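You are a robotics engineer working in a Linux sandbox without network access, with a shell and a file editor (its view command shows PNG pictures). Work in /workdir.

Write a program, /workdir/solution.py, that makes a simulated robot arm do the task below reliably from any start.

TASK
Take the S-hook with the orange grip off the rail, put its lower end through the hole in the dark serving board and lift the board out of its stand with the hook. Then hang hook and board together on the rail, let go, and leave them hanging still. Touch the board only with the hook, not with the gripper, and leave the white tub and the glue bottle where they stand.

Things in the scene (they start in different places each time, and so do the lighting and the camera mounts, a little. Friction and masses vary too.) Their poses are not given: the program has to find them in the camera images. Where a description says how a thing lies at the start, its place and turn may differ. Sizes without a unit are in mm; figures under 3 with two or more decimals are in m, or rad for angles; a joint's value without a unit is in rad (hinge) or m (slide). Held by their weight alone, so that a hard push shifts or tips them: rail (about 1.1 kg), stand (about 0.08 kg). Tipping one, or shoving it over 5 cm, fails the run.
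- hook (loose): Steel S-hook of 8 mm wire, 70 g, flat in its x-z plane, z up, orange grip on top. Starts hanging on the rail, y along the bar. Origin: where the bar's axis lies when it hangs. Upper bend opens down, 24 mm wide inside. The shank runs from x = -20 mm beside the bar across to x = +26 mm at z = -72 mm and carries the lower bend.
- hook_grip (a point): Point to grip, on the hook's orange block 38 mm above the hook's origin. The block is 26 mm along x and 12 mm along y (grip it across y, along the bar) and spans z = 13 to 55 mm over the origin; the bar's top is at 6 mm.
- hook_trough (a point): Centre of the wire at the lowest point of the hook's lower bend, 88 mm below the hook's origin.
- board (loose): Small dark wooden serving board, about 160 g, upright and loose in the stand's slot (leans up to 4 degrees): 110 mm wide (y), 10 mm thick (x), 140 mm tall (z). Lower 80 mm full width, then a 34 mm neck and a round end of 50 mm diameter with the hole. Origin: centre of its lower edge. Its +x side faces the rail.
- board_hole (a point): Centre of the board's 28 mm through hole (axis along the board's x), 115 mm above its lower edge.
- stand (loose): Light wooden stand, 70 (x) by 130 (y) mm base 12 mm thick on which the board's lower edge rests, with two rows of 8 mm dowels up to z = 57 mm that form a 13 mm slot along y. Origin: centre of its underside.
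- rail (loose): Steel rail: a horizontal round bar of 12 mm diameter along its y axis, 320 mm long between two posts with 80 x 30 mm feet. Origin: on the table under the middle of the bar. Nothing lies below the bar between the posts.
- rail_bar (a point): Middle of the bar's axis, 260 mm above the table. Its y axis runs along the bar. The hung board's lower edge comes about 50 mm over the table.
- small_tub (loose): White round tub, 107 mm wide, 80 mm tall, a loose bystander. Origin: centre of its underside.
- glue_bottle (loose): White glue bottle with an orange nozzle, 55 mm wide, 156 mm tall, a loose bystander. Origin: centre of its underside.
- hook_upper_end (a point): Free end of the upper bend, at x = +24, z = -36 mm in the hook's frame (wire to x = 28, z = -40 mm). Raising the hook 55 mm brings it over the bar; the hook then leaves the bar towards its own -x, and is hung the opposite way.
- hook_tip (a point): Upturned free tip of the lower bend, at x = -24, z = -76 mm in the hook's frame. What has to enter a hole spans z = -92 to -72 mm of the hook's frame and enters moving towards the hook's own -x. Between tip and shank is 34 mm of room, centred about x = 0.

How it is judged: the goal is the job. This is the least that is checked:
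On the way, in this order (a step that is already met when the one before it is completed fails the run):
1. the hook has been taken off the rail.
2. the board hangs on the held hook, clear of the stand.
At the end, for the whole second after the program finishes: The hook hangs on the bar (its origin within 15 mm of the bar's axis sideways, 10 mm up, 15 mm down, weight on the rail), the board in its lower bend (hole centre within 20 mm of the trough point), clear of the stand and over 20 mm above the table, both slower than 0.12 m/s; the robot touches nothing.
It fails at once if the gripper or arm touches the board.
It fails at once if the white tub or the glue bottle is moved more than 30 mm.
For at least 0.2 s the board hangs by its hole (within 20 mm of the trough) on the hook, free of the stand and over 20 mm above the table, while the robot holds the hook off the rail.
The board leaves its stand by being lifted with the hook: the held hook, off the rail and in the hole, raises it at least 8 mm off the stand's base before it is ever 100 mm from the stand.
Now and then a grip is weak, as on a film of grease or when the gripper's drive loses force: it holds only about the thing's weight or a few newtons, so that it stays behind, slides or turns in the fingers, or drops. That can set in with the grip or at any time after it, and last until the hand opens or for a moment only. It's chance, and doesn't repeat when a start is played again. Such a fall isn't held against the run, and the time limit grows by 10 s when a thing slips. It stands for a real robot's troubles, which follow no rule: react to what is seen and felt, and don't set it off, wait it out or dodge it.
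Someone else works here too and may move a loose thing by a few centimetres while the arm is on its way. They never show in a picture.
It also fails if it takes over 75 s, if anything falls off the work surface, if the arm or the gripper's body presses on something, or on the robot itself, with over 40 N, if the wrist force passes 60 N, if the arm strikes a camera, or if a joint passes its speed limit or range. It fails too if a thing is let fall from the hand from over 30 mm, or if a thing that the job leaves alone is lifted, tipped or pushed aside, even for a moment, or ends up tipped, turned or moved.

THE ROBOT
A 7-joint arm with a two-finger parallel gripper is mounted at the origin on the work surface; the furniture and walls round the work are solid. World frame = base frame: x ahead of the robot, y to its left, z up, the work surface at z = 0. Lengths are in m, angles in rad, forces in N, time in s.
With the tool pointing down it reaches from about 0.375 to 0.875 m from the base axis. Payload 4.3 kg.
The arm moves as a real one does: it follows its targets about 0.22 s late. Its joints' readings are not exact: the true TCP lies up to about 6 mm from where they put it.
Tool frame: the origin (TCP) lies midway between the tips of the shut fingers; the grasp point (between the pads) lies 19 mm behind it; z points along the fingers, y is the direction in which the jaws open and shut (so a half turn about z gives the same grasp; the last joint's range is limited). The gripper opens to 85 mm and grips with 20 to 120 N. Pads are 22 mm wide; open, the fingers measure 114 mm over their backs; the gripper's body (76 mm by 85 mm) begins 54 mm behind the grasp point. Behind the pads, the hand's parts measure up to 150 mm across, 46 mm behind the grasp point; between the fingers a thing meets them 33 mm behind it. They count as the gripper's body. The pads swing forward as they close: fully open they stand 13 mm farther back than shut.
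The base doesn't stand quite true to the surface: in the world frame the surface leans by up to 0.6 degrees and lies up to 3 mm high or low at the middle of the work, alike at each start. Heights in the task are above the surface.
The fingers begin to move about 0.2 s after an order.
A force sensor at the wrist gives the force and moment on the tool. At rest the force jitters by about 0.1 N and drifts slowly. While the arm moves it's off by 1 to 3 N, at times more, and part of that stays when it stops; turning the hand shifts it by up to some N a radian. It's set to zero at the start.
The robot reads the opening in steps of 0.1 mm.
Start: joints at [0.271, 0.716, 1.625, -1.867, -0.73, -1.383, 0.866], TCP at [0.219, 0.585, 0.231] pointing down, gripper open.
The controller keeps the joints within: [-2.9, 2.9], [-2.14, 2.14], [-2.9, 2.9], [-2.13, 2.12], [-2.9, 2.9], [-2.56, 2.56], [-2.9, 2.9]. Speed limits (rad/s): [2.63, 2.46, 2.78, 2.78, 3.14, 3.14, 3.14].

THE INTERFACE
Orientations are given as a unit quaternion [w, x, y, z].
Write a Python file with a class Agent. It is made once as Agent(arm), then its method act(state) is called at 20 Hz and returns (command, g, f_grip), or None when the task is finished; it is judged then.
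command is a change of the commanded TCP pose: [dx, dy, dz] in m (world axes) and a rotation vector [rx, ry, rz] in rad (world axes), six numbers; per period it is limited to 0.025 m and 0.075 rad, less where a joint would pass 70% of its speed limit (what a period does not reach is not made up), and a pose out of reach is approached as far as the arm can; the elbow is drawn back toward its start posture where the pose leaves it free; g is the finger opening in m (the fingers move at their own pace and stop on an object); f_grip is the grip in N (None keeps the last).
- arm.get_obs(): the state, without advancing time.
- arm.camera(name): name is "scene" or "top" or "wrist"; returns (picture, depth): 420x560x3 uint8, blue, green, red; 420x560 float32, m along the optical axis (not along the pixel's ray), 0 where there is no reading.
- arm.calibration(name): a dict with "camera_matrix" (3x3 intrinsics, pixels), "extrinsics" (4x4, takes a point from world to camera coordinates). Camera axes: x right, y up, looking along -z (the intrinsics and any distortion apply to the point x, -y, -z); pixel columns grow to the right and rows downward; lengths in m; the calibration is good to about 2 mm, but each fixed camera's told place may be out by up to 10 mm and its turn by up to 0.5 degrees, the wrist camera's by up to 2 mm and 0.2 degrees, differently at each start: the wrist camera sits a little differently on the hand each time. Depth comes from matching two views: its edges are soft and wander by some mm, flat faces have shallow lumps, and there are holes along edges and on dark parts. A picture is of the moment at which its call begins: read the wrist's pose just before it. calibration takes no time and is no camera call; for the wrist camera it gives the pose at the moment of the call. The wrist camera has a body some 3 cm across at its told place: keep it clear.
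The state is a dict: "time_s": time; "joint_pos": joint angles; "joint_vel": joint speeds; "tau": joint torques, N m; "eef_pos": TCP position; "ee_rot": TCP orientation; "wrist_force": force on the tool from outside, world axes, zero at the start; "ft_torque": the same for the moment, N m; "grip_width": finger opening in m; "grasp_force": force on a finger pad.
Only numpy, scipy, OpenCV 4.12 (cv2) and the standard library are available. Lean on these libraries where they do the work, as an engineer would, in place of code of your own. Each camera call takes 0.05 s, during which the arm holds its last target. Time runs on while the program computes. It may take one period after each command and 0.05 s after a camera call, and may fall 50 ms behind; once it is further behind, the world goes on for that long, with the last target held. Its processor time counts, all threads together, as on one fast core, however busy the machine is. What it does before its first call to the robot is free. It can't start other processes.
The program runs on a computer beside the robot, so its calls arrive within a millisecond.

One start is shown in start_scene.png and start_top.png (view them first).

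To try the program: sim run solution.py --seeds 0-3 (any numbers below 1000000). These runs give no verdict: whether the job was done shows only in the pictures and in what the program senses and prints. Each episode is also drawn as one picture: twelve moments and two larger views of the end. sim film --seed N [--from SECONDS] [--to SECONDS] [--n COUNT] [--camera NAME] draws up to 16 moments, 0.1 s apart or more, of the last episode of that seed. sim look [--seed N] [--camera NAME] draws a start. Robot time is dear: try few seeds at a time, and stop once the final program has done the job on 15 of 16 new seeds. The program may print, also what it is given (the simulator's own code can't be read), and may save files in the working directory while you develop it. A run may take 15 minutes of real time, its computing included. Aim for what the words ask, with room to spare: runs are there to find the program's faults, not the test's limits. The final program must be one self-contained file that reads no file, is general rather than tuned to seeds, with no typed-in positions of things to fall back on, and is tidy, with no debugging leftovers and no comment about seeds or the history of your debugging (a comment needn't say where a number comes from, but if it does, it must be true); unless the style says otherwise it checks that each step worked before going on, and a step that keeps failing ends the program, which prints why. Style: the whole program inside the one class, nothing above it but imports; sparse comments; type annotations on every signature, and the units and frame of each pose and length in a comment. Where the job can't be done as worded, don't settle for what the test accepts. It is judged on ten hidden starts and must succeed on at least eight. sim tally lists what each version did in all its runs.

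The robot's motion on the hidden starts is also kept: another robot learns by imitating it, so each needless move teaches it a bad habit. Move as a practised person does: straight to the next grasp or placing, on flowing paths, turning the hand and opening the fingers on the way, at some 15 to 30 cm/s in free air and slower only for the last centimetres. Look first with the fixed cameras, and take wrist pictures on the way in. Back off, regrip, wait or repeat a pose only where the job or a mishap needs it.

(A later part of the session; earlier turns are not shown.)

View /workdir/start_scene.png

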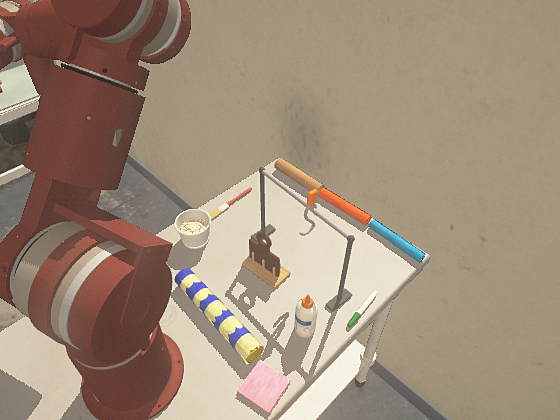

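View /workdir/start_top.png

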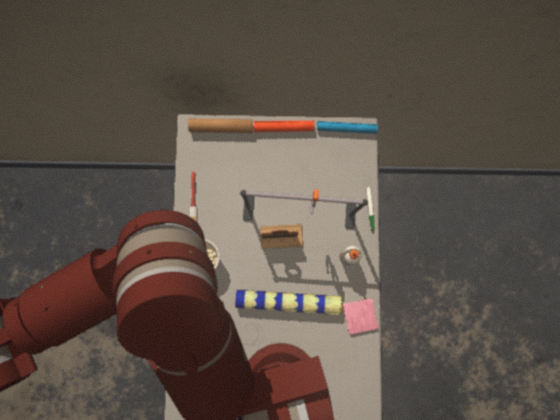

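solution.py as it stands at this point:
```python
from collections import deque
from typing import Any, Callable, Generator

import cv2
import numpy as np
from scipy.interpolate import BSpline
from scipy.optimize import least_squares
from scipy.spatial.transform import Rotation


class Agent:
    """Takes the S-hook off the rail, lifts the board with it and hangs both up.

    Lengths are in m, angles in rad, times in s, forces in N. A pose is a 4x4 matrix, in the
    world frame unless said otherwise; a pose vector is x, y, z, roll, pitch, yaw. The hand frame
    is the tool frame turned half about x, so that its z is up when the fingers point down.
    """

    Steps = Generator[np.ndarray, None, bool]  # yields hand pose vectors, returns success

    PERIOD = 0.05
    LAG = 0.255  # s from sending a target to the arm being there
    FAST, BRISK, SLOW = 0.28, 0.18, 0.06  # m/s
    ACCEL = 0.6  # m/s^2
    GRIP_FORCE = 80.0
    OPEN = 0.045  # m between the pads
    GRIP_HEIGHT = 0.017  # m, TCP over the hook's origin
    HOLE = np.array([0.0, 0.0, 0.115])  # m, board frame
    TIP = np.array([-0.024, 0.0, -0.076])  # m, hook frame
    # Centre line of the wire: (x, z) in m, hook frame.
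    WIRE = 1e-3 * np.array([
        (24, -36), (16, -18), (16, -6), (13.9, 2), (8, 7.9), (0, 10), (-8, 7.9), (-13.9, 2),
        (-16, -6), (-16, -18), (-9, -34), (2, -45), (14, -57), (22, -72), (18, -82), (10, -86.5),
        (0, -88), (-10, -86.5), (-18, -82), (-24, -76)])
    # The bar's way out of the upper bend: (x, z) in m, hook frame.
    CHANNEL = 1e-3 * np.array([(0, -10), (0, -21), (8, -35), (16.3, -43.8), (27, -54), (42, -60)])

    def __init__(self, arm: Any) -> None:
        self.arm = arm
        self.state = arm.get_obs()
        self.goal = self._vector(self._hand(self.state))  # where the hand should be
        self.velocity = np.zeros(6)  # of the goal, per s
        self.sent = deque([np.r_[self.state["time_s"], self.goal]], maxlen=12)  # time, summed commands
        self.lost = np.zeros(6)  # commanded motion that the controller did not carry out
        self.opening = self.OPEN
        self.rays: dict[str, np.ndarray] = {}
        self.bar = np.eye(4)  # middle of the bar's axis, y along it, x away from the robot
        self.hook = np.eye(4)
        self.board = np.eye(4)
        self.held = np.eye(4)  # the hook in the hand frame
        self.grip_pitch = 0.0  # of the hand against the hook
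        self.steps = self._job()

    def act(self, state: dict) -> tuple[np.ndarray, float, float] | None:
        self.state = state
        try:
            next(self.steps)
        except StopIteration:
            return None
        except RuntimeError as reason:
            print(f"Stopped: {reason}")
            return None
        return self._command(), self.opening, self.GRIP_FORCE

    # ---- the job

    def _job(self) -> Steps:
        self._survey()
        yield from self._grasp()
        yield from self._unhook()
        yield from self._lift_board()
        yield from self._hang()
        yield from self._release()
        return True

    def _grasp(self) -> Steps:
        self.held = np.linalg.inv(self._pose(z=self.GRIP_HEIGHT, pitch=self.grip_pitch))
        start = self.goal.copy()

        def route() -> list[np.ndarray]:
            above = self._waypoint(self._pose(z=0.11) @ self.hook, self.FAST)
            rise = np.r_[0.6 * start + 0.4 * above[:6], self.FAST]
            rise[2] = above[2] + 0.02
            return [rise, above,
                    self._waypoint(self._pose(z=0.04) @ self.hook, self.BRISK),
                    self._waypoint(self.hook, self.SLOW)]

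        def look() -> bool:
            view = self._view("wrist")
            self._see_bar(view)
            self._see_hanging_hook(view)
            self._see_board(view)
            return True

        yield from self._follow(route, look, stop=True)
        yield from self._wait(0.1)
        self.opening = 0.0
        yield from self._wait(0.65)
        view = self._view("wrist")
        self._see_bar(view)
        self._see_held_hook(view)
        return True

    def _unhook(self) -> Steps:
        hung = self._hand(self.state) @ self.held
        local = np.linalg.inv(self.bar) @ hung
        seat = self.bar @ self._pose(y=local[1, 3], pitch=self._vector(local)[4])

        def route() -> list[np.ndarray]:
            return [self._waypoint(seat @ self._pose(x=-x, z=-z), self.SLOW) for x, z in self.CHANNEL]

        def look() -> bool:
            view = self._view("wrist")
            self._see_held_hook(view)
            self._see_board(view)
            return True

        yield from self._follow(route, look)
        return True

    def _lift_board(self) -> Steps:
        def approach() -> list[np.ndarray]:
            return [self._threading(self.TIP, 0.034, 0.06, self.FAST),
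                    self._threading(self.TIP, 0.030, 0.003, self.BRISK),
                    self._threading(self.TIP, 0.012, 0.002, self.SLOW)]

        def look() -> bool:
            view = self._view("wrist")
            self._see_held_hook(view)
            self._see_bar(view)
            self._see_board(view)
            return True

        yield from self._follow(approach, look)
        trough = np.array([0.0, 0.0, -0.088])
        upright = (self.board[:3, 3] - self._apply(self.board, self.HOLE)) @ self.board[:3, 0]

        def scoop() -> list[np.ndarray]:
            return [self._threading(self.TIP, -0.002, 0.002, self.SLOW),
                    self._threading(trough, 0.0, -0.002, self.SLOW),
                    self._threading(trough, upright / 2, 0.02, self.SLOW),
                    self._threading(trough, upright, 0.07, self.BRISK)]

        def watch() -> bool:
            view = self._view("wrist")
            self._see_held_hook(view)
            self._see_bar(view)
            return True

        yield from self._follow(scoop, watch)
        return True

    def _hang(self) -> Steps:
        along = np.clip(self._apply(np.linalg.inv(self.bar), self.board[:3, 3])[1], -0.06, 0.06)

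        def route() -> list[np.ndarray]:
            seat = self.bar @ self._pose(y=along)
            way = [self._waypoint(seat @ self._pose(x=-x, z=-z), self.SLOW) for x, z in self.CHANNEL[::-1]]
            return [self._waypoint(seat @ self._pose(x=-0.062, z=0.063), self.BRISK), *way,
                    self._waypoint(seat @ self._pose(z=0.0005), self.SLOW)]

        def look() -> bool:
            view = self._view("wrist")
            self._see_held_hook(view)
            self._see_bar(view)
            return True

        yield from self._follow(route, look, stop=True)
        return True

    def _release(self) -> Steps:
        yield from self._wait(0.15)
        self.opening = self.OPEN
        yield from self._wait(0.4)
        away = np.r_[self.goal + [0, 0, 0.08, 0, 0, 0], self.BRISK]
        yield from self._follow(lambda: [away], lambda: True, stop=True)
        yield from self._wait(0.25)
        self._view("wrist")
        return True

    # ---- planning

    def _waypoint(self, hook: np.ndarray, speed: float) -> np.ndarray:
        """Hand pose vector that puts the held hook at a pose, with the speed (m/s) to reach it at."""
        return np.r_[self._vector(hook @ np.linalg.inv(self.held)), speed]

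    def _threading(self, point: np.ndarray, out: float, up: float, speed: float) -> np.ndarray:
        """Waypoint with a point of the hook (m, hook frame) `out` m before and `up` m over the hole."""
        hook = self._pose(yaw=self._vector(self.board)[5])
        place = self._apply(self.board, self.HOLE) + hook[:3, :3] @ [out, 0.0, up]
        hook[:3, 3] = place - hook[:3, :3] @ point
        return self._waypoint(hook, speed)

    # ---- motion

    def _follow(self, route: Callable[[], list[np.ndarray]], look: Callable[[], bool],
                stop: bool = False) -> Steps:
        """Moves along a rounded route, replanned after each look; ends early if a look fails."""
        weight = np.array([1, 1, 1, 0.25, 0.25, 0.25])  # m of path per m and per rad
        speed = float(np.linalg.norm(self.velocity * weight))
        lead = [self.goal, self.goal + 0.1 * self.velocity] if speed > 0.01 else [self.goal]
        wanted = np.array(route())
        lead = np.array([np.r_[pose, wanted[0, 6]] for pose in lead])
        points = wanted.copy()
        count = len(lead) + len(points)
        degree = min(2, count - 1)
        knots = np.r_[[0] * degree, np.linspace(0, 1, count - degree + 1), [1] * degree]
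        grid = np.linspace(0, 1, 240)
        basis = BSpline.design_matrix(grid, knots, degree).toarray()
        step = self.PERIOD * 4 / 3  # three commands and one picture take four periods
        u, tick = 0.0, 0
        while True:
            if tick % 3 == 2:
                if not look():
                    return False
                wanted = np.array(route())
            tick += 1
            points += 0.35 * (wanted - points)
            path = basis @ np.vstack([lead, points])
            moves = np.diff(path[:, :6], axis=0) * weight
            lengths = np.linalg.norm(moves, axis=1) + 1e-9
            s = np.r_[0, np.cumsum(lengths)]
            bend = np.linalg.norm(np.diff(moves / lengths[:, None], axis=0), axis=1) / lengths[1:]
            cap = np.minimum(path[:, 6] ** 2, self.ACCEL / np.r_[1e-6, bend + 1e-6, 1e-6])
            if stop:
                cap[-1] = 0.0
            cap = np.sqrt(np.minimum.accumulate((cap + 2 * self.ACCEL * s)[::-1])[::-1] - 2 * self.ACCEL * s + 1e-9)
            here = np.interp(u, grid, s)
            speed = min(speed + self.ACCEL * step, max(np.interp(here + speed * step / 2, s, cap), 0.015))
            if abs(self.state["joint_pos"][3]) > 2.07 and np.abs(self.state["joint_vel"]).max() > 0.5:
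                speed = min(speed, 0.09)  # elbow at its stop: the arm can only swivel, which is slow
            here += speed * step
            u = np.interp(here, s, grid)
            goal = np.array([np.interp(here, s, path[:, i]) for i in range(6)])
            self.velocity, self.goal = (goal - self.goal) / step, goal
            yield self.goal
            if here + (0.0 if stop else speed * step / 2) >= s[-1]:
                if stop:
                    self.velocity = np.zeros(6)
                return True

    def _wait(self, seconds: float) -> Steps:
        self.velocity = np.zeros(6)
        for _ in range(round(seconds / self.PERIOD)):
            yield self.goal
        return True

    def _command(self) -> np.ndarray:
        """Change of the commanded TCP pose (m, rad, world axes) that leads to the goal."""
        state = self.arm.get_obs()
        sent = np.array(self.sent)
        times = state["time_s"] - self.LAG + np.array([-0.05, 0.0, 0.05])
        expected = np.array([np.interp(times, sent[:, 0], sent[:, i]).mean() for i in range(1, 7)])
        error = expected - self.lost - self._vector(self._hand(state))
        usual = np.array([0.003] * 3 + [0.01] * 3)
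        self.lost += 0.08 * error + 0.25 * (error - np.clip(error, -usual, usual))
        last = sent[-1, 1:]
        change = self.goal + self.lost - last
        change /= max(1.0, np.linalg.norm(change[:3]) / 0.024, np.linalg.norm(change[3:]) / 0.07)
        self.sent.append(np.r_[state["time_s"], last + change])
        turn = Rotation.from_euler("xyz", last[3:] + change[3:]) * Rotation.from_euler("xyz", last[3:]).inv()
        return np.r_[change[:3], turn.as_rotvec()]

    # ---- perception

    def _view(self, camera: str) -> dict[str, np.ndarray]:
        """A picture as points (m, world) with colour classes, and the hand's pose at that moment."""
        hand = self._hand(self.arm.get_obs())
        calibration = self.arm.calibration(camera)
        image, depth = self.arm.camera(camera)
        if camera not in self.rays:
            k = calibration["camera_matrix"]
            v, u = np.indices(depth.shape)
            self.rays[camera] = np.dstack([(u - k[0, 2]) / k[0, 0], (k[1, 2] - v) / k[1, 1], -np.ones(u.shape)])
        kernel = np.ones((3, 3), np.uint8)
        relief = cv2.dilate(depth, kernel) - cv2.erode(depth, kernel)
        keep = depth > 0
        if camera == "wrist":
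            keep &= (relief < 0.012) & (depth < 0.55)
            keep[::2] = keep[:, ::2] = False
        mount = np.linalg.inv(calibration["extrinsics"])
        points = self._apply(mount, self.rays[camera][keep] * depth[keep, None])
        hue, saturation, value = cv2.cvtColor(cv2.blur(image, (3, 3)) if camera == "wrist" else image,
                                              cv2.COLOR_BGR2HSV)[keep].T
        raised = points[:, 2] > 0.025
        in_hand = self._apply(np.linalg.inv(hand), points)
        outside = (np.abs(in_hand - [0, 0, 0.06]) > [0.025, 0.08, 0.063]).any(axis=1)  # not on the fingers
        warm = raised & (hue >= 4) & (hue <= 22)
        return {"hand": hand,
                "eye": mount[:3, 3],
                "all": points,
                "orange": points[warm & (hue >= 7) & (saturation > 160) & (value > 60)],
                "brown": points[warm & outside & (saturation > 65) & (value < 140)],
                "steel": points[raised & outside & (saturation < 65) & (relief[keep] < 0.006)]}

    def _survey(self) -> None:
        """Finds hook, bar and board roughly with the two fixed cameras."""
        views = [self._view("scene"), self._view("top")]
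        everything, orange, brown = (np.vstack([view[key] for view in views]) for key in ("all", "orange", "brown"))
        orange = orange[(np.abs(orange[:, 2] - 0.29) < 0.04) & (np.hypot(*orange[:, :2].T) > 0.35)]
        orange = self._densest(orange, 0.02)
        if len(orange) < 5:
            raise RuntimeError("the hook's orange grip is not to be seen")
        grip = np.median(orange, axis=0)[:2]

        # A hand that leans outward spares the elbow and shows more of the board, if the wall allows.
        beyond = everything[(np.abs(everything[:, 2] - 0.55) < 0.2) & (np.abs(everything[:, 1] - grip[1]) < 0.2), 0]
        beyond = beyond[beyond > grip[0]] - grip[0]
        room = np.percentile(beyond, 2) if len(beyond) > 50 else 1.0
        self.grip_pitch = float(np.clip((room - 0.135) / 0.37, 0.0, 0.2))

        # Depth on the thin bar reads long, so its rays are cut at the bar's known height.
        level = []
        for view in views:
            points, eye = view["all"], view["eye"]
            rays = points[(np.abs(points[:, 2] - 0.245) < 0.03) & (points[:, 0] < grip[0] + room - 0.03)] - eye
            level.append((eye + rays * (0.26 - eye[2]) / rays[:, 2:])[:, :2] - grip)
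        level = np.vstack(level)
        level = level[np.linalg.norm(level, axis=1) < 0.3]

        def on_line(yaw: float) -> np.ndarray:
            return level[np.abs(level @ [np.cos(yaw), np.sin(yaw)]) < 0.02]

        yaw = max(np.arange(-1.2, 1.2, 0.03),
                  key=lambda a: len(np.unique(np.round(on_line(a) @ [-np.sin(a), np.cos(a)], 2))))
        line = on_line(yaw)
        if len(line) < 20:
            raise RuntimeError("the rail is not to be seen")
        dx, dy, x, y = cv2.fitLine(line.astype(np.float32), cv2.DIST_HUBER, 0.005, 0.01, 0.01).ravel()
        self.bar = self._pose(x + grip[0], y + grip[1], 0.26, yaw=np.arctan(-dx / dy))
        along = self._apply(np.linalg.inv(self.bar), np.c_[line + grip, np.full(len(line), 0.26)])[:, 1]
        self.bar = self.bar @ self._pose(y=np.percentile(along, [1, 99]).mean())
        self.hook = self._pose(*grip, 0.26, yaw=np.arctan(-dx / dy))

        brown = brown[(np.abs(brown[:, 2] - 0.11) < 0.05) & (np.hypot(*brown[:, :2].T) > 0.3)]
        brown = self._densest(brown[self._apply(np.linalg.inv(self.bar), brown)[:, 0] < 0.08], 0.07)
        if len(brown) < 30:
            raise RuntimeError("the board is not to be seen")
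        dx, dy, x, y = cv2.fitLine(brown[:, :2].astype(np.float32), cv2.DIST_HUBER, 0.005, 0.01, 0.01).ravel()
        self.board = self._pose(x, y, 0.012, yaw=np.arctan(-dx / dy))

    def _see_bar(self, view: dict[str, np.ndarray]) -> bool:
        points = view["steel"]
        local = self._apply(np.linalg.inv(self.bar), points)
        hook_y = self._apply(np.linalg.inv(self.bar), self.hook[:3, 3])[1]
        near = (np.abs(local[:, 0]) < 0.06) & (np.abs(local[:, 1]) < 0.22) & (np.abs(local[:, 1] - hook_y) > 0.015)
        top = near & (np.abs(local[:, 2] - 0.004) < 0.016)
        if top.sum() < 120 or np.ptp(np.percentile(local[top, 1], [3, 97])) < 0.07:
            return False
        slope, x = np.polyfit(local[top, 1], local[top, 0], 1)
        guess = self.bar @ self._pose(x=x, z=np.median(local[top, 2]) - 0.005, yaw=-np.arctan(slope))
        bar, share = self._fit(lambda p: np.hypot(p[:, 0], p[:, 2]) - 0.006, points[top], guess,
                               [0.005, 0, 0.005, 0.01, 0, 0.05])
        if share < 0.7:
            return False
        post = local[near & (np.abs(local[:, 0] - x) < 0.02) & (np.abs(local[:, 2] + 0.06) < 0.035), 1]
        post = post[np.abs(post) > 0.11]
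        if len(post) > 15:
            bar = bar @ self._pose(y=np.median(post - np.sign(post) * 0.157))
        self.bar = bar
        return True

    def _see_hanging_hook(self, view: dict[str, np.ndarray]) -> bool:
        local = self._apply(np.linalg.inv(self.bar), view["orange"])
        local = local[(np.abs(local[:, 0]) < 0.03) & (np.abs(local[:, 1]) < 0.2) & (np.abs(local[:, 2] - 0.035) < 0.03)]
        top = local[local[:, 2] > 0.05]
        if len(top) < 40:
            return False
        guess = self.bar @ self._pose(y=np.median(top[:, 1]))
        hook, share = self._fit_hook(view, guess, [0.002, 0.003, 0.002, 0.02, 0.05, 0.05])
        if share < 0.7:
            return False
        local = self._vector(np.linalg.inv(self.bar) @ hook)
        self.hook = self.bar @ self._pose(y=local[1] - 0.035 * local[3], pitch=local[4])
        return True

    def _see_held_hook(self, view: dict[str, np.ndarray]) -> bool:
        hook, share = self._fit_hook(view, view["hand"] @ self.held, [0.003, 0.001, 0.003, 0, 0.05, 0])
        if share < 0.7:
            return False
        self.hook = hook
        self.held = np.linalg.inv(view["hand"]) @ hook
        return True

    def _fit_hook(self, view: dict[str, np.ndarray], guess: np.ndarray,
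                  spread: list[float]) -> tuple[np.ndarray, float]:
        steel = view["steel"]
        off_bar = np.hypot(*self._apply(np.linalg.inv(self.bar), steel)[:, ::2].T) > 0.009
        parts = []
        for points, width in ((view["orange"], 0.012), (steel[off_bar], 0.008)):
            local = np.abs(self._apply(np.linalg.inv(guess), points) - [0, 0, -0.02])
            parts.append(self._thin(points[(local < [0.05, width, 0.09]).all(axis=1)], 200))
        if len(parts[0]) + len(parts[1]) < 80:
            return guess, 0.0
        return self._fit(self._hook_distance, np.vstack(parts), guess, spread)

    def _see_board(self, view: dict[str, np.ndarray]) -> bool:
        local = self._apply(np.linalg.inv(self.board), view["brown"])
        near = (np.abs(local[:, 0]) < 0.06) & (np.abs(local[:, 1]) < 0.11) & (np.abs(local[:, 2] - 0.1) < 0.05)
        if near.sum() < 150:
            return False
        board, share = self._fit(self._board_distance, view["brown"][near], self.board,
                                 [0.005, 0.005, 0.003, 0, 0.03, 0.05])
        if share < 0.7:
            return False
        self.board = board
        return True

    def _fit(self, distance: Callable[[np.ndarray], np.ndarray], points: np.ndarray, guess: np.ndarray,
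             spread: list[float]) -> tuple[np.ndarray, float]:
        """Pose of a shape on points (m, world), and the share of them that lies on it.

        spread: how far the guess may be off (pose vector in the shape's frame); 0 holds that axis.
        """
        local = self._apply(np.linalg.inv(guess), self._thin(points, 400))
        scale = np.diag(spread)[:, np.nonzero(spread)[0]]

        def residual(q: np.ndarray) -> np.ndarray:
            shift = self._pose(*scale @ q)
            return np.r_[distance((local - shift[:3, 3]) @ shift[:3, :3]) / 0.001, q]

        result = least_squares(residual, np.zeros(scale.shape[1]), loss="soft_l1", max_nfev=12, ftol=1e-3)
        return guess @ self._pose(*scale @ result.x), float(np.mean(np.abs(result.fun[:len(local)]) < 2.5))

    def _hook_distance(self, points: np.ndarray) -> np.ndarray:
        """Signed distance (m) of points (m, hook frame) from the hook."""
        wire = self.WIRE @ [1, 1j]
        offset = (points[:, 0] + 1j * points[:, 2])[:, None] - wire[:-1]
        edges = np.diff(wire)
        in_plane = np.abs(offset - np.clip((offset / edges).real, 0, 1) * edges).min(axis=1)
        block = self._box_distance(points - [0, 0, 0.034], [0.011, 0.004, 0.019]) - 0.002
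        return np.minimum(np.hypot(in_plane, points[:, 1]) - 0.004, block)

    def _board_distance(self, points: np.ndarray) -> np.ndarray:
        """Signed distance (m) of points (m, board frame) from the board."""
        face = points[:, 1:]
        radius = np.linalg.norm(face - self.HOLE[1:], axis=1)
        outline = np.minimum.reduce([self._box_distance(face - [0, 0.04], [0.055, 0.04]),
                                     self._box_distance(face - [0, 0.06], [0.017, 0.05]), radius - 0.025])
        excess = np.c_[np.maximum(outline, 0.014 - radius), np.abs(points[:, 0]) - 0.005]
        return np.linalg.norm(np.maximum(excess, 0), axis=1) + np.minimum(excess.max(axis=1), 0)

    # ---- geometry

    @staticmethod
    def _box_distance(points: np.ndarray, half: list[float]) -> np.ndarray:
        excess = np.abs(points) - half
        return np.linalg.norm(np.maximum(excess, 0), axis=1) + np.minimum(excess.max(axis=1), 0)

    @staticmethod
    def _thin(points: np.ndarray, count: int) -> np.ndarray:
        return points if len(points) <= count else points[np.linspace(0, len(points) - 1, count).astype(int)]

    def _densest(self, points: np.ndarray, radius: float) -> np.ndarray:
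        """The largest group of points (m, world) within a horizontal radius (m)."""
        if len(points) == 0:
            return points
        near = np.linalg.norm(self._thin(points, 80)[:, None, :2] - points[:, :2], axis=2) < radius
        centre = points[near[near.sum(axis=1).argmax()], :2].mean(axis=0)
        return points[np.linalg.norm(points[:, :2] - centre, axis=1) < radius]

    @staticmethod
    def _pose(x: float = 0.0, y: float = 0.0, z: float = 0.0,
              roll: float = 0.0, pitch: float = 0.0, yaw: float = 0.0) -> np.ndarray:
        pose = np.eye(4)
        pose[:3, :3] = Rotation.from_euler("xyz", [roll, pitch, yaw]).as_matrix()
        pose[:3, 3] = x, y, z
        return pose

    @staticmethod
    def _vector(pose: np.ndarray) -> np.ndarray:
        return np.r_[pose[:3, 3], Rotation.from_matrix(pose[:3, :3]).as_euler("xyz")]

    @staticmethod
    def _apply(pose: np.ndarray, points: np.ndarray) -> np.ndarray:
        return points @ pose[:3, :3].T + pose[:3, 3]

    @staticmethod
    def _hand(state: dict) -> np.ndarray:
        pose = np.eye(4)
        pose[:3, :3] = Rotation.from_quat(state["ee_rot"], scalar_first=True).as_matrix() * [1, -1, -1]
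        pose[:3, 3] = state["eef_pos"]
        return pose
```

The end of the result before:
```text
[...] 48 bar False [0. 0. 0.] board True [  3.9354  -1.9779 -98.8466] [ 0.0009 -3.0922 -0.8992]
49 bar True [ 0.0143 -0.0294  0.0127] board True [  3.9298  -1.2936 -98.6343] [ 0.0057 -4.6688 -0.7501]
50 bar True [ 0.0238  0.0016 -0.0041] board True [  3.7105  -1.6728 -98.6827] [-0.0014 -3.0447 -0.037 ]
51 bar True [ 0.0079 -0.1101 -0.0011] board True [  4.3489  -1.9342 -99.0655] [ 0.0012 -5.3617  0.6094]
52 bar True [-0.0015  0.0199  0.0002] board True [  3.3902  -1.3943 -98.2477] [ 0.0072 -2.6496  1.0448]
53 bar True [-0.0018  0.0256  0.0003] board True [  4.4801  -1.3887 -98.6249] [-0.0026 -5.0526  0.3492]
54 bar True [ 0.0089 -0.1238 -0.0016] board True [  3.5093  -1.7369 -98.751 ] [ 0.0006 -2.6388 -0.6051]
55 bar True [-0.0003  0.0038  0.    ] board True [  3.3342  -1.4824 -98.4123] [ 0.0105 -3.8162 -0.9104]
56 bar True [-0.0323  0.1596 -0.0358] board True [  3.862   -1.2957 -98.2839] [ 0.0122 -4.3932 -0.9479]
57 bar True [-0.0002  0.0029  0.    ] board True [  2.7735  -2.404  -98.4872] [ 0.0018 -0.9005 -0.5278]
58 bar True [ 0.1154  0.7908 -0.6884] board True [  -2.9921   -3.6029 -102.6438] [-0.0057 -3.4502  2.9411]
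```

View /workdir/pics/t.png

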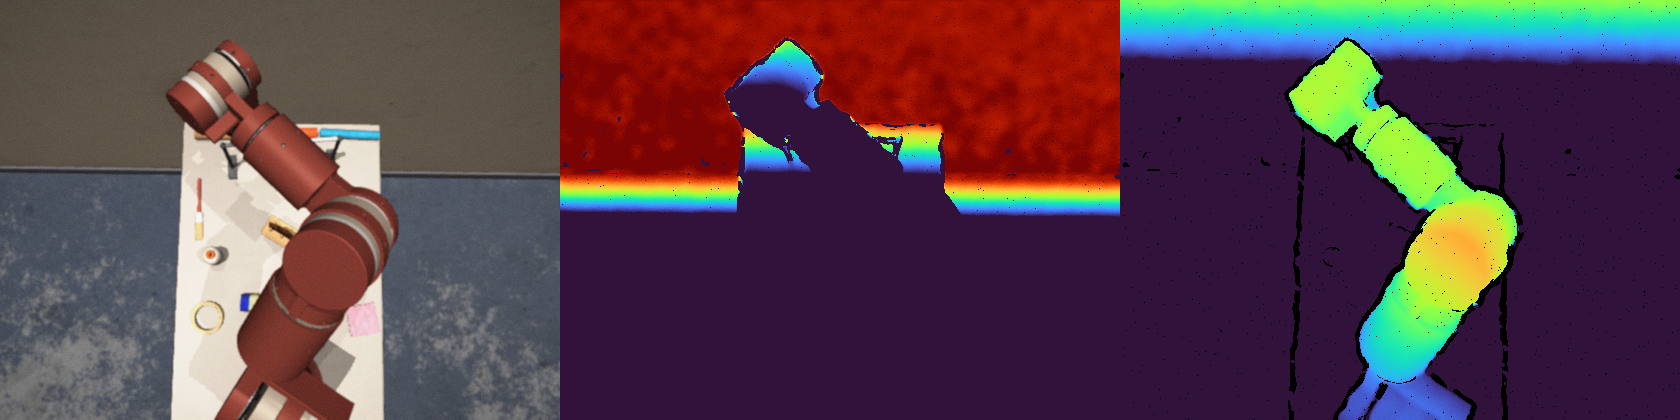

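```bash
cd /workdir; python3 - <<'E'
s=open('solution.py').read()
a=s.index("    # ---- the job");b=s.index("    # ---- motion")
s=s[:a]+'''    # ---- the job

    def _job(self) -> Steps:
        self._survey()
        for _ in range(self.TRIES):
            if (yield from self._grasp()) and (yield from self._unhook()):
                yield from self._fetch_board()
                if self.holding:
                    yield from self._hang()
            yield from self._release()
            if not self._see_hanging_hook(view := self._view("wrist")):
                raise RuntimeError("the hook fell")
            if self._see_hanging_board(view, self.hook):
                return (yield from self._let_settle())
            print("Gripping the hook afresh.")
        raise RuntimeError("the grip on the hook keeps failing")

    def _grasp(self) -> Steps:
        self.held = np.linalg.inv(self._pose(z=self.GRIP_HEIGHT, pitch=self.grip_pitch))
        start = self.goal.copy()
        far = np.linalg.norm(start[:2] - self.hook[:2, 3]) > 0.1
        seen = False

        def route() -> list[np.ndarray]:
            way = [self._waypoint(self._pose(z=0.055) @ self.hook, self.BRISK),
                   self._waypoint(self._pose(z=0.02) @ self.hook, 1.5 * self.SLOW),
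                   self._waypoint(self.hook, self.SLOW)]
            if far:
                above = self._waypoint(self._pose(z=0.11) @ self.hook, self.FAST)
                rise = np.r_[0.6 * start + 0.4 * above[:6], self.FAST]
                rise[2] = above[2] + 0.02
                way = [rise, above, *way]
            return way

        def look() -> bool:
            nonlocal seen
            view = self._view("wrist")
            self._see_bar(view)
            seen |= self._see_hanging_hook(view)
            self._see_standing_board(view)
            return seen or self.goal[2] > self.hook[2, 3] + 0.085 or self.velocity[2] > 0

        if not (yield from self._follow(route, look, stop=True)):
            return False
        self.opening = 0.0
        yield from self._wait(0.55)
        self.holding = True
        view = self._view("wrist")
        self._see_bar(view)
        self._see_held_hook(view)
        self.gripped = self.held
        return self.holding

    def _unhook(self) -> Steps:
        """Leads the hook off the bar; fails if it stays behind or slips before it is off."""
        on_bar = self._vector(np.linalg.inv(self.bar) @ self.hook)
        seat = self.bar @ self._pose(y=on_bar[1], pitch=on_bar[4])

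        def route() -> list[np.ndarray]:
            return [self._waypoint(seat @ self._pose(x=-x, z=-z), speed) for x, z, speed in self.CHANNEL]

        def look() -> bool:
            view = self._view("wrist")
            self._see_held_hook(view)
            self._see_standing_board(view)
            return self.holding and not (self._slipped() and self.hook[2, 3] - seat[2, 3] < 0.025)

        return (yield from self._follow(route, look))

    def _fetch_board(self) -> Steps:
        """Threads the board and lifts it; gives up, with the hook drawn back out, if the grip slips."""
        for _ in range(self.TRIES):
            if self._slipped() or not self.holding:
                return False
            if (yield from self._approach_board()):
                if (yield from self._scoop()):
                    return True
                if self.holding:
                    yield from self._back_out()
        raise RuntimeError("the hook keeps missing the board's hole")

    def _approach_board(self) -> Steps:
        unseen = 0

        def route() -> list[np.ndarray]:
            out = 0.032 - 0.014 * self._tightness()
            way = [self._threading(1.0, out - 0.01 * self._tightness(), 0.055, self.FAST),
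                   self._threading(1.0, out, 0.02, self.BRISK),
                   self._threading(1.0, out, 0.002, self.SLOW)]
            if beside_bar:
                y = self._apply(np.linalg.inv(self.bar), way[0][:3])[1]
                way.insert(0, self._waypoint(self.bar @ self._pose(x=-0.056, y=y, z=0.02), self.BRISK))
            return way

        def look() -> bool:
            nonlocal unseen
            view = self._view("wrist")
            self._see_held_hook(view)
            self._see_bar(view)
            unseen = 0 if self._see_standing_board(view) else unseen + 1
            return self.holding and not self._slipped()

        beside_bar = self._gap() < 0.11 and self.hook[2, 3] > self.bar[2, 3]
        if not (yield from self._follow(route, look)):
            return False
        if unseen > 2:
            yield from self._wait(0.3)
            look()
            return False
        return True

    def _scoop(self) -> Steps:
        """Follows the lower bend through the hole and lifts the board out of the slot."""
        def route() -> list[np.ndarray]:
            over_slot = -self.HOLE[2] * np.sin(self._vector(self.board)[4])
            shy = max(0.0, 0.046 - self._gap())  # the hook must rise this much farther from the bar
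            return [self._threading(1.0, 0.0, 0.002, self.SLOW),
                    self._threading(0.0, 0.0, -0.002, self.SLOW),
                    self._threading(0.0, over_slot / 2 - min(shy, 0.006), 0.014, self.CREEP),
                    self._threading(0.0, over_slot - min(shy, 0.016), 0.035, self.SLOW),
                    self._threading(0.0, over_slot - min(shy, 0.036), 0.052, 2 * self.SLOW),
                    self._threading(0.0, over_slot - shy, 0.072, 2 * self.SLOW)]

        def look() -> bool:
            view = self._view("wrist")
            self._see_held_hook(view)
            hole = self._apply(self.board, self.HOLE)
            before = (self._apply(self.hook, self.TIP) - hole) @ self.board[:3, 0]
            lift = self._apply(self.hook, self.TROUGH)[2] - hole[2] - 0.01
            if before > 0.012:
                self._see_standing_board(view)
            elif lift > 0.015 and not self._see_hanging_board(view, self.hook):
                return False
            return self.holding and not (self._slipped() and lift < 0.015)

        return (yield from self._follow(route, look))

    def _back_out(self) -> Steps:
        """Sets the board down, if it was raised, and draws the hook out of the hole."""
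        def route() -> list[np.ndarray]:
            return [self._threading(0.0, 0.0, 0.0, self.SLOW),
                    self._threading(0.0, 0.002, -0.002, self.SLOW),
                    self._threading(1.0, 0.0, 0.002, self.SLOW),
                    self._threading(1.0, 0.02, 0.004, self.SLOW),
                    self._threading(1.0, 0.02, 0.05, self.BRISK)]

        self.velocity = np.zeros(6)
        return (yield from self._follow(route, lambda: self._see_held_hook(self._view("wrist"))))

    def _hang(self) -> Steps:
        along = self._hanging_place()
        start = self._apply(np.linalg.inv(self.bar), (self._pose(*self.goal) @ self.held)[:3, 3])
        lead_in = np.clip(-start[0], 0.05, 0.07)

        def route() -> list[np.ndarray]:
            seat = self.bar @ self._pose(y=along)
            way = [self._waypoint(seat @ self._pose(x=-x, z=-z), speed) for x, z, speed in self.CHANNEL[::-1]]
            rise = self.bar @ self._pose(x=min(0.7 * start[0] - 0.3 * lead_in, -0.05),
                                         y=0.7 * start[1] + 0.3 * along, z=0.045)
            rise[:3, :3] = self._pose(yaw=0.7 * yaw + 0.3 * self._vector(self.bar)[5])[:3, :3]
            return [self._waypoint(rise, self.BRISK),
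                    self._waypoint(seat @ self._pose(x=-lead_in, z=0.066), self.BRISK), *way,
                    self._waypoint(seat @ self._pose(z=0.0012), self.CREEP)]

        def look() -> bool:
            view = self._view("wrist")
            self._see_held_hook(view)
            if self._apply(np.linalg.inv(self.bar), self.hook[:3, 3])[0] < -0.03:  # not yet in touch
                self._see_bar(view)
            return self.holding

        yaw = self.goal[5]
        if not (yield from self._follow(route, look, stop=True, accel=self.ACCEL / 2)):
            return False
        return (yield from self._wait(0.1))

    def _release(self) -> Steps:
        """Opens the hand and raises it to where it sees the hook on the bar."""
        self.opening, self.holding = self.OPEN, False
        yield from self._wait(0.25)
        away = np.r_[self.goal, self.BRISK]
        away[2] = max(away[2], self.bar[2, 3] + 0.09)
        yield from self._follow(lambda: [away], None, stop=True)
        return (yield from self._wait(0.15))

    def _let_settle(self) -> Steps:
        """Waits until the hung board is still."""
        track = []
        for _ in range(40):
            points = self._view("wrist")["brown"]
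            points = points[np.linalg.norm(points - self._apply(self.hook, np.array([0, 0, -0.15])), axis=1) < 0.08]
            track.append(points.mean(axis=0))
            if len(track) >= 3 and np.linalg.norm(np.ptp(track[-3:], axis=0)) < 0.008:
                return True
            yield from self._wait(0.1)
        raise RuntimeError("the board keeps swinging")

    def _slipped(self) -> bool:
        moved = self._vector(np.linalg.inv(self.gripped) @ self.held)
        return bool(np.linalg.norm(moved[:3]) > 0.003 or abs(moved[4]) > 0.06)

    # ---- planning

    def _waypoint(self, hook: np.ndarray, speed: float) -> np.ndarray:
        """Hand pose vector that puts the held hook at a pose, with the speed (m/s) to pass it at."""
        return np.r_[self._vector(hook @ np.linalg.inv(self.held)), speed]

    def _gap(self) -> float:
        """Horizontal distance (m) from the board's hole to the bar's axis."""
        return float(-self._apply(np.linalg.inv(self.bar), self._apply(self.board, self.HOLE))[0])

    def _tightness(self) -> float:
        """0 with ample room between board and bar, 1 with little."""
        return float(np.clip((0.1 - self._gap()) / 0.04, 0, 1))

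    def _threading(self, bend: float, out: float, up: float, speed: float) -> np.ndarray:
        """Waypoint with a point of the lower bend `out` m before and `up` m over the board's hole.

        bend is 0 for the trough and 1 for the tip. The hook leans away from the bar as far as it must.
        """
        yaw = self._vector(self.board)[5]
        yaw += self._tightness() * np.clip(self._vector(self.bar)[5] - yaw, -0.2, 0.2)
        place = self._apply(self.board, self.HOLE) + [out * np.cos(yaw), out * np.sin(yaw), up]
        body = np.vstack([self.hook_body, self._apply(np.linalg.inv(self.held), self.finger_body)])
        to_bar = np.linalg.inv(self.bar)
        for lean in np.arange(0, 0.85, 0.025):
            hook = self._pose(pitch=-lean, yaw=yaw)
            arc = max(0.93 * bend, 0.6 * lean)
            hook[:3, 3] = place - hook[:3, :3] @ [-0.03 * np.sin(arc), 0, -0.058 - 0.03 * np.cos(arc)]
            x, _, z = self._apply(to_bar @ hook, body).T
            if np.hypot(np.minimum(x, 0), z).min() > 0.006 + self.MARGIN:
                break
        return self._waypoint(hook, speed)

    def _hanging_place(self) -> float:
        """Place along the bar (m, bar frame): near the board, with room to the posts and the stand."""
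        places = np.linspace(-0.09, 0.09, 37)
        to_stand = np.linalg.inv(self.board) @ self.bar
        edge = np.linspace(-0.055, 0.055, 12)[:, None] * [0, 1, 0]
        room = np.array([self._box_distance(self._apply(to_stand, edge + [0, y, 0])[:, :2], [0.015, 0.05]).min()
                         for y in places])
        nearest = np.clip(np.linalg.inv(to_stand)[1, 3], -0.055, 0.055)
        return float(places[np.argmin(np.abs(places - nearest) + 20 * np.maximum(0.025 - room, 0))])

'''+s[b:]
s=s.replace('''    FAST, BRISK, SLOW = 0.28, 0.18, 0.06  # m/s
''','''    FAST, BRISK, SLOW, CREEP = 0.28, 0.18, 0.06, 0.035  # m/s
''')
s=s.replace('''    GRIP_FORCE = 80.0
''','''    TRIES = 4
    MARGIN = 0.009  # m kept between the bar and the hand or hook while threading
    GRIP_FORCE = 80.0
''')
s=s.replace('''    # Centre line''','''    TROUGH = np.array([0.0, 0.0, -0.088])  # m, hook frame
    # Centre line''')
a=s.index("    # The bar's way out");b=s.index("    def __init__")
s=s[:a]+'''    # The bar's way out of the upper bend, midway between shank and free end: x, z (m, hook frame), m/s.
    CHANNEL = ((0.0, -0.008, SLOW), (0.001, -0.018, SLOW), (0.005, -0.0275, CREEP), (0.0105, -0.036, CREEP),
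               (0.0165, -0.0435, CREEP), (0.027, -0.053, SLOW), (0.043, -0.060, 1.5 * SLOW))
    # Outer corners of the shut fingers and the hand: x, y, z in m, hand frame.
    FINGERS = 1e-3 * np.array([(11, 14, 0), (12, 20, 10), (12, 22, 30), (14, 35, 42), (18, 25, 54), (14, 55, 54),
                               (20, 25, 70), (14, 70, 65), (38, 43, 73), (38, 43, 95)])

'''+s[b:]
s=s.replace('''        self.grip_pitch = 0.0  # of the hand against the hook
''','''        self.gripped = np.eye(4)  # the same, as it was when the fingers shut
        self.holding = False
        self.grip_pitch = 0.0  # of the hand against the hook
        self.tick = 0
        self.off_course = 0.0  # m between the hand and where it should be by now
        # Points on the outlines that could meet the bar: m, hook frame and hand frame.
        outline = np.array([(0.028, 0, -0.04), (0.02, 0, -0.018), (0.02, 0, 0), (0.013, 0, 0.013), (0.013, 0, 0.055)])
        self.hook_body = np.linspace(outline[:-1], outline[1:], 6).reshape(-1, 3)
        outline = np.linspace(self.FINGERS[:-1], self.FINGERS[1:], 4).reshape(-1, 3)
        self.finger_body = np.vstack([outline, outline * [1, -1, 1]])
''')
s=s.replace('''look: Callable[[], bool],
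                stop: bool = False) -> Steps:''','''look: Callable[[], bool] | None,
                stop: bool = False, accel: float = ACCEL) -> Steps:''')
a=s.index("    def _follow");b=s.index("    def _wait")
f=s[a:b].replace("self.ACCEL","accel")
f=f.replace("step = self.PERIOD * 4 / 3  #","step = self.PERIOD * (4 / 3 if look else 1)  #").replace("u, tick = 0.0, 0","u = 0.0").replace('''            if tick % 3 == 2:
''','''            self.tick += 1
            if look and self.tick % 3 == 0:
''').replace("            tick += 1\n            points","            points")
f=f.replace('''            here += speed * step
''','''            if self.off_course > 0.003 and speed <= self.SLOW:
                speed = min(speed, 0.025)
            here += speed * step
''')
s=s[:a]+f+s[b:]
s=s.replace('''        usual = np.array''','''        self.off_course = float(np.linalg.norm(error[:3]))
        usual = np.array''')
s=s.replace("(room - 0.135)","(room - 0.115)")
a=s.index("    def _see_held_hook");b=s.index("    def _fit_hook")
s=s[:a]+'''    def _see_held_hook(self, view: dict[str, np.ndarray]) -> bool:
        """Follows the hook in the fingers, also when it slides or turns; notes when it has gone."""
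        spread = [0.003, 0.001, 0.003, 0, 0.05, 0]
        guess = view["hand"] @ self.held
        hook, share = self._fit_hook(view, guess, spread)
        if share < 0.93 and len(points := self._thin(self._hook_points(view, guess, 0.09), 80)) > 20:
            slips = [guess @ self._pose(x, 0, 0.035 + z, pitch=pitch) @ self._pose(z=-0.035)
                     for x in (-0.008, 0, 0.008) for z in np.arange(-0.036, 0.01, 0.006)
                     for pitch in np.arange(-0.6, 0.61, 0.15)]
            local = np.vstack([self._apply(np.linalg.inv(pose), points) for pose in slips])
            misfit = np.minimum(np.abs(self._hook_distance(local)), 0.006).reshape(len(slips), -1).sum(axis=1)
            hook, share = max((hook, share), self._fit_hook(view, slips[misfit.argmin()], spread), key=lambda f: f[1])
        if share > 0.8:
            self.hook = hook
            self.held = np.linalg.inv(view["hand"]) @ hook
        self.holding &= self.state["grip_width"] > 0.0095 and self.held[2, 3] > -0.056
        return self.holding

    def _hook_points(self, view: dict[str, np.ndarray], guess: np.ndarray, reach: float) -> np.ndarray:
        """Points (m, world) of grip and wire in the hook's plane, up to `reach` m to either side."""
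        steel = view["steel"]
        off_bar = np.hypot(*self._apply(np.linalg.inv(self.bar), steel)[:, ::2].T) > 0.009
        parts = []
        for points, width in ((view["orange"], 0.012), (steel[off_bar], 0.008)):
            local = np.abs(self._apply(np.linalg.inv(guess), points) - [0, 0, -0.025])
            parts.append(self._thin(points[(local < [reach, width, 0.095]).all(axis=1)], 150))
        return np.vstack(parts)

'''+s[b:]
a=s.index("    def _fit_hook");b=s.index("    def _fit(")
s=s[:a]+'''    def _fit_hook(self, view: dict[str, np.ndarray], guess: np.ndarray,
                  spread: list[float]) -> tuple[np.ndarray, float]:
        points = self._hook_points(view, guess, 0.05)
        return self._fit(self._hook_distance, points, guess, spread) if len(points) > 80 else (guess, 0.0)

    def _see_standing_board(self, view: dict[str, np.ndarray]) -> bool:
        local = self._apply(np.linalg.inv(self.board), view["brown"])
        near = (np.abs(local[:, 0]) < 0.075) & (np.abs(local[:, 1]) < 0.12) & (np.abs(local[:, 2] - 0.1) < 0.05)
        if near.sum() < 150:
            return False
        points, spread = view["brown"][near], [0.005, 0.005, 0.003, 0, 0.03, 0.05]
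        board, share = self._fit(self._board_distance, points, self.board, spread)
        if share < 0.9:  # it may have been moved
            dx, dy, x, y = cv2.fitLine(points[:, :2].astype(np.float32), cv2.DIST_HUBER, 0.002, 0.01, 0.01).ravel()
            guess = self._pose(x, y, self.board[2, 3], yaw=np.arctan(-dx / dy))
            board, share = max((board, share), self._fit(self._board_distance, points, guess, spread), key=lambda f: f[1])
        if share < 0.8:
            return False
        self.board = board
        return True

    def _see_hanging_board(self, view: dict[str, np.ndarray], hook: np.ndarray) -> bool:
        """Whether the board hangs by its hole in the lower bend of a hook at this pose."""
        hole = self._apply(hook, self.TROUGH) - [0, 0, 0.01]
        offset = view["brown"] - hole
        points = view["brown"][(np.hypot(*offset[:, :2].T) < 0.07) & (np.abs(offset[:, 2] + 0.015) < 0.055)]
        if len(points) < 100:
            return False
        dx, dy, _, _ = cv2.fitLine(points[:, :2].astype(np.float32), cv2.DIST_HUBER, 0.002, 0.01, 0.01).ravel()
        guess = self._pose(*hole - self.HOLE, yaw=np.arctan(-dx / dy))
        board, share = self._fit(self._board_distance, points, guess, [0.01, 0.01, 0.01, 0.03, 0.1, 0.1])
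        miss = self._apply(board, self.HOLE) - hole
        return share > 0.7 and np.hypot(*miss[:2]) < 0.022 and abs(miss[2]) < 0.01

'''+s[b:]
s=s.replace('''        pose = np.eye(4)
        pose[:3, :3] = Rotation.from_euler("xyz", [roll, pitch, yaw]).as_matrix()
        pose[:3, 3] = x, y, z
        return pose''','''        (cr, cp, cy), (sr, sp, sy) = np.cos([roll, pitch, yaw]).tolist(), np.sin([roll, pitch, yaw]).tolist()
        return np.array([[cy * cp, cy * sp * sr - sy * cr, cy * sp * cr + sy * sr, x],
                         [sy * cp, sy * sp * sr + cy * cr, sy * sp * cr - cy * sr, y],
                         [-sp, cp * sr, cp * cr, z],
                         [0.0, 0.0, 0.0, 1.0]])''')
open('solution.py','w').write(s)
E
cat > geo.py <<'E'
import numpy as np,time
from solution import Agent
np.set_printoptions(precision=1,suppress=True,linewidth=200)
class Arm:
    def get_obs(s): return dict(time_s=0,eef_pos=np.array([0.219,0.585,0.231]),ee_rot=np.array([0,.822,.5696,0]),joint_pos=np.zeros(7),joint_vel=np.zeros(7),grip_width=0.011)
class G(Agent):
    def _view(s,c): return {}
    def _see_bar(s,v): return True
    def _see_hanging_hook(s,v): return True
    def _see_standing_board(s,v): return True
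    def _see_hanging_board(s,v,h): return True
    def _see_held_hook(s,v): s.hook=s._pose(*s.goal)@s.held; return True
def sim(gap,yaw,yb,yh,gp=0.2,lean=0,plot=False):
    a=G(Arm());a.bar=a._pose(0.6,0,0.26);a.hook=a._pose(0.6,yh,0.26,pitch=0.035);a.board=a._pose(0.6-gap,yb,0.012,pitch=lean,yaw=yaw);a.grip_pitch=gp
    w=np.linspace(a.WIRE[:-1],a.WIRE[1:],5).reshape(-1,2);w=np.c_[w[:,0],0*w[:,0],w[:,1]]
    bar=a._apply(a.bar,np.linspace(-.16,.16,161)[:,None]*[0,1,0]);out='';tr=[]
    for name in('_grasp','_unhook','_approach_board','_scoop','_hang'):
        cb=cf=cw=9;ml=0;n=0
        for _ in getattr(a,name)():
            H=a._pose(*a.goal);hk=H@a.held;n+=1;tr.append((name,hk))
            cf=min(cf,np.hypot(*a._apply(np.linalg.inv(a.bar)@H,a.finger_body)[:,::2].T).min()-0.006)
            if name=='_grasp':continue
            L=a._apply(np.linalg.inv(hk),bar)
            if name in('_approach_board','_scoop') or a._apply(np.linalg.inv(a.bar),hk[:3,3])[2]>0.012 or a._apply(np.linalg.inv(a.bar),hk[:3,3])[0]<-0.01: cb=min(cb,a._hook_distance(L).min()-0.006)
            ml=max(ml,-a._vector(hk)[4])
            if name=='_approach_board' or(name=='_scoop' and a._apply(hk,a.TROUGH)[2]<0.128): cw=min(cw,a._board_distance(a._apply(np.linalg.inv(a.board)@hk,w)).min()-0.004)
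        if name!='_grasp':out+=f" |{name[1:4]} {n/15:.1f}s bar{cb*1e3:5.1f} fin{cf*1e3:5.1f}"+(f" brd{cw*1e3:5.1f} lean{np.degrees(ml):3.0f}" if cw<9 else '')
    print(f"gap{gap*1e3:4.0f} yaw{np.degrees(yaw):4.0f} y{yb*1e3:4.0f}",out,'hang',round(a._hanging_place(),3))
    return tr
if __name__=='__main__':
  for gap in(0.25,0.15,0.11,0.09,0.07,0.05,0.03,0.015,0,-0.015):
    for yaw,yb,yh in((0,0,0),(0.7,0.05,-0.08),(-0.4,0.06,0.08)): sim(gap,yaw,yb,yh)
E
python3 geo.py
```

```text
gap 250 yaw   0 y   0  |unh 1.7s bar  0.4 fin 14.5 |app 1.2s bar 19.1 fin 76.8 brd 23.0 lean  0 |sco 2.1s bar175.9 fin139.4 brd  4.2 lean  0 |han 3.5s bar  0.4 fin 13.3 hang 0.0
gap 250 yaw  40 y  50  |unh 1.7s bar  0.4 fin 14.5 |app 1.7s bar 17.7 fin 76.6 brd 23.0 lean  0 |sco 2.1s bar189.0 fin136.6 brd  4.2 lean  0 |han 3.9s bar  0.4 fin 13.3 hang 0.05
gap 250 yaw -23 y  60  |unh 1.7s bar  0.4 fin 14.5 |app 1.4s bar 18.5 fin 76.7 brd 23.0 lean  0 |sco 2.1s bar179.8 fin131.1 brd  4.3 lean  0 |han 3.6s bar  0.5 fin 13.3 hang 0.055
gap 150 yaw   0 y   0  |unh 1.7s bar  0.4 fin 14.5 |app 0.9s bar 17.4 fin 44.3 brd 23.0 lean  0 |sco 2.1s bar 76.0 fin 43.5 brd  4.2 lean  0 |han 2.9s bar  0.4 fin 13.3 hang 0.0
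gap 150 yaw  40 y  50  |unh 1.7s bar  0.4 fin 14.5 |app 1.6s bar 16.5 fin 41.5 brd 23.0 lean  0 |sco 2.1s bar 89.1 fin 40.9 brd  4.2 lean  0 |han 3.6s bar  0.4 fin 13.3 hang 0.05
gap 150 yaw -23 y  60  |unh 1.7s bar  0.4 fin 14.5 |app 1.1s bar 17.0 fin 38.1 brd 23.0 lean  0 |sco 2.1s bar 79.6 fin 36.7 brd  4.2 lean  0 |han 3.2s bar  0.5 fin 13.3 hang 0.055
gap 110 yaw   0 y   0  |unh 1.7s bar  0.4 fin 14.5 |app 0.9s bar 16.4 fin 20.9 brd 23.0 lean  0 |sco 2.1s bar 36.1 fin 17.0 brd  4.2 lean  0 |han 2.7s bar  0.4 fin 13.3 hang 0.0
gap 110 yaw  40 y  50  |unh 1.7s bar  0.4 fin 14.5 |app 2.1s bar 15.8 fin 13.6 brd 23.0 lean  0 |sco 2.1s bar 49.0 fin 11.7 brd  4.2 lean  0 |han 3.6s bar  0.4 fin 13.3 hang 0.05
gap 110 yaw -23 y  60  |unh 1.7s bar  0.4 fin 14.5 |app 1.4s bar 16.3 fin 12.8 brd 23.0 lean  0 |sco 2.1s bar 40.0 fin 12.5 brd  4.3 lean  0 |han 3.1s bar  0.5 fin 13.3 hang 0.055
gap  90 yaw   0 y   0  |unh 1.7s bar  0.4 fin 14.5 |app 0.9s bar 16.4 fin 11.1 brd 19.1 lean  1 |sco 2.1s bar 23.3 fin 11.2 brd  4.3 lean  2 |han 2.6s bar  0.4 fin 13.3 hang 0.0
gap  90 yaw  40 y  50  |unh 1.7s bar  0.4 fin 14.5 |app 2.1s bar 15.8 fin  9.8 brd 19.0 lean  4 |sco 2.1s bar 37.9 fin  8.8 brd  4.3 lean  4 |han 3.5s bar  0.4 fin 13.3 hang 0.05
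gap  90 yaw -23 y  60  |unh 1.7s bar  0.4 fin 14.5 |app 1.4s bar 16.3 fin 10.8 brd 19.0 lean  4 |sco 2.1s bar 31.5 fin 11.2 brd  4.2 lean  5 |han 3.1s bar  0.4 fin 13.3 hang 0.055
gap  70 yaw   0 y   0  |unh 1.7s bar  0.4 fin 14.5 |app 0.9s bar 12.5 fin 10.5 brd 10.9 lean  6 |sco 2.1s bar 18.9 fin  9.8 brd  4.3 lean  6 |han 2.7s bar  0.4 fin 13.3 hang 0.0
gap  70 yaw  40 y  50  |unh 1.7s bar  0.4 fin 14.5 |app 2.0s bar 15.9 fin  9.5 brd 10.7 lean 10 |sco 2.1s bar 31.0 fin  9.6 brd  4.7 lean 10 |han 3.4s bar  0.4 fin 13.3 hang 0.05
gap  70 yaw -23 y  60  |unh 1.7s bar  0.4 fin 14.5 |app 1.3s bar 12.9 fin 10.4 brd 10.7 lean  9 |sco 2.2s bar 25.6 fin 10.3 brd  4.1 lean  9 |han 3.0s bar  0.4 fin 13.3 hang 0.055
gap  50 yaw   0 y   0  |unh 1.7s bar  0.4 fin 14.5 |app 1.1s bar 10.3 fin 11.7 brd  7.4 lean 14 |sco 2.2s bar 17.5 fin 10.3 brd  5.1 lean 13 |han 2.5s bar  0.4 fin 13.3 hang 0.0
gap  50 yaw  40 y  50  |unh 1.7s bar  0.4 fin 14.5 |app 1.9s bar 11.4 fin  9.2 brd  7.2 lean 17 |sco 2.5s bar 20.3 fin  8.5 brd  5.6 lean 17 |han 3.5s bar  0.4 fin 13.3 hang -0.065
gap  50 yaw -23 y  60  |unh 1.7s bar  0.4 fin 14.5 |app 1.2s bar 10.3 fin  9.8 brd  6.7 lean 14 |sco 2.3s bar 18.0 fin  7.9 brd  5.2 lean 14 |han 3.0s bar  0.4 fin 13.3 hang 0.02
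gap  30 yaw   0 y   0  |unh 1.7s bar  0.4 fin 14.5 |app 1.7s bar 11.4 fin 11.6 brd  7.4 lean 30 |sco 2.7s bar 13.8 fin  9.2 brd  6.2 lean 21 |han 2.7s bar  0.4 fin 13.3 hang 0.0
gap  30 yaw  40 y  50  |unh 1.7s bar  0.4 fin 14.5 |app 2.0s bar 11.1 fin 10.8 brd  6.7 lean 30 |sco 2.9s bar 15.2 fin  8.3 brd  6.9 lean 27 |han 3.5s bar  0.4 fin 13.3 hang -0.08
gap  30 yaw -23 y  60  |unh 1.7s bar  0.4 fin 14.5 |app 1.7s bar 11.6 fin  9.1 brd  6.5 lean 30 |sco 2.7s bar 13.9 fin  7.9 brd  6.3 lean 22 |han 3.2s bar  0.4 fin 13.3 hang -0.03
gap  15 yaw   0 y   0  |unh 1.7s bar  0.4 fin 14.5 |app 2.1s bar 10.0 fin  9.2 brd  7.0 lean 41 |sco 2.8s bar 11.6 fin  8.7 brd  7.1 lean 26 |han 2.7s bar  0.4 fin 13.3 hang 0.0
gap  15 yaw  40 y  50  |unh 1.7s bar  0.4 fin 14.5 |app 2.3s bar 10.0 fin 11.5 brd  6.9 lean 43 |sco 3.5s bar 11.7 fin  7.1 brd  7.6 lean 35 |han 3.5s bar  0.4 fin 13.3 hang -0.08
gap  15 yaw -23 y  60  |unh 1.7s bar  0.4 fin 14.5 |app 2.0s bar 10.1 fin 10.5 brd  6.7 lean 41 |sco 3.0s bar 11.9 fin  9.1 brd  7.2 lean 30 |han 3.3s bar  0.5 fin 13.3 hang -0.065
gap   0 yaw   0 y   0  |unh 1.7s bar  0.4 fin 14.5 |app 1.9s bar  3.8 fin 11.1 brd  7.1 lean 43 |sco 3.0s bar  9.2 fin 10.3 brd  7.9 lean 34 |han 2.7s bar  0.4 fin 13.3 hang 0.0
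gap   0 yaw  40 y  50  |unh 1.7s bar  0.4 fin 14.5 |app 2.3s bar  3.7 fin  9.9 brd  6.9 lean 45 |sco 3.6s bar  8.3 fin  8.6 |han 3.5s bar  0.4 fin 13.3 hang -0.07
gap   0 yaw -23 y  60  |unh 1.7s bar  0.4 fin 14.5 |app 1.9s bar  4.2 fin 11.8 brd  6.9 lean 44 |sco 3.1s bar  8.8 fin  9.2 brd  7.9 lean 37 |han 3.5s bar  0.4 fin 13.3 hang -0.075
gap -15 yaw   0 y   0  |unh 1.7s bar  0.4 fin 14.5 |app 1.9s bar -4.8 fin  8.7 brd  7.2 lean 46 |sco 3.1s bar  8.8 fin  9.1 |han 2.8s bar  0.4 fin 13.3 hang 0.0
gap -15 yaw  40 y  50  |unh 1.7s bar  0.4 fin 14.5 |app 2.2s bar -5.6 fin  0.3 brd  6.9 lean 47 |sco 3.4s bar  8.2 fin  0.6 |han 3.4s bar  0.4 fin 13.3 hang -0.05
gap -15 yaw -23 y  60  |unh 1.7s bar  0.4 fin 14.5 |app 1.9s bar -4.8 fin  6.7 brd  6.9 lean 47 |sco 3.2s bar  8.2 fin  9.1 |han 3.5s bar  0.4 fin 13.3 hang -0.07
```

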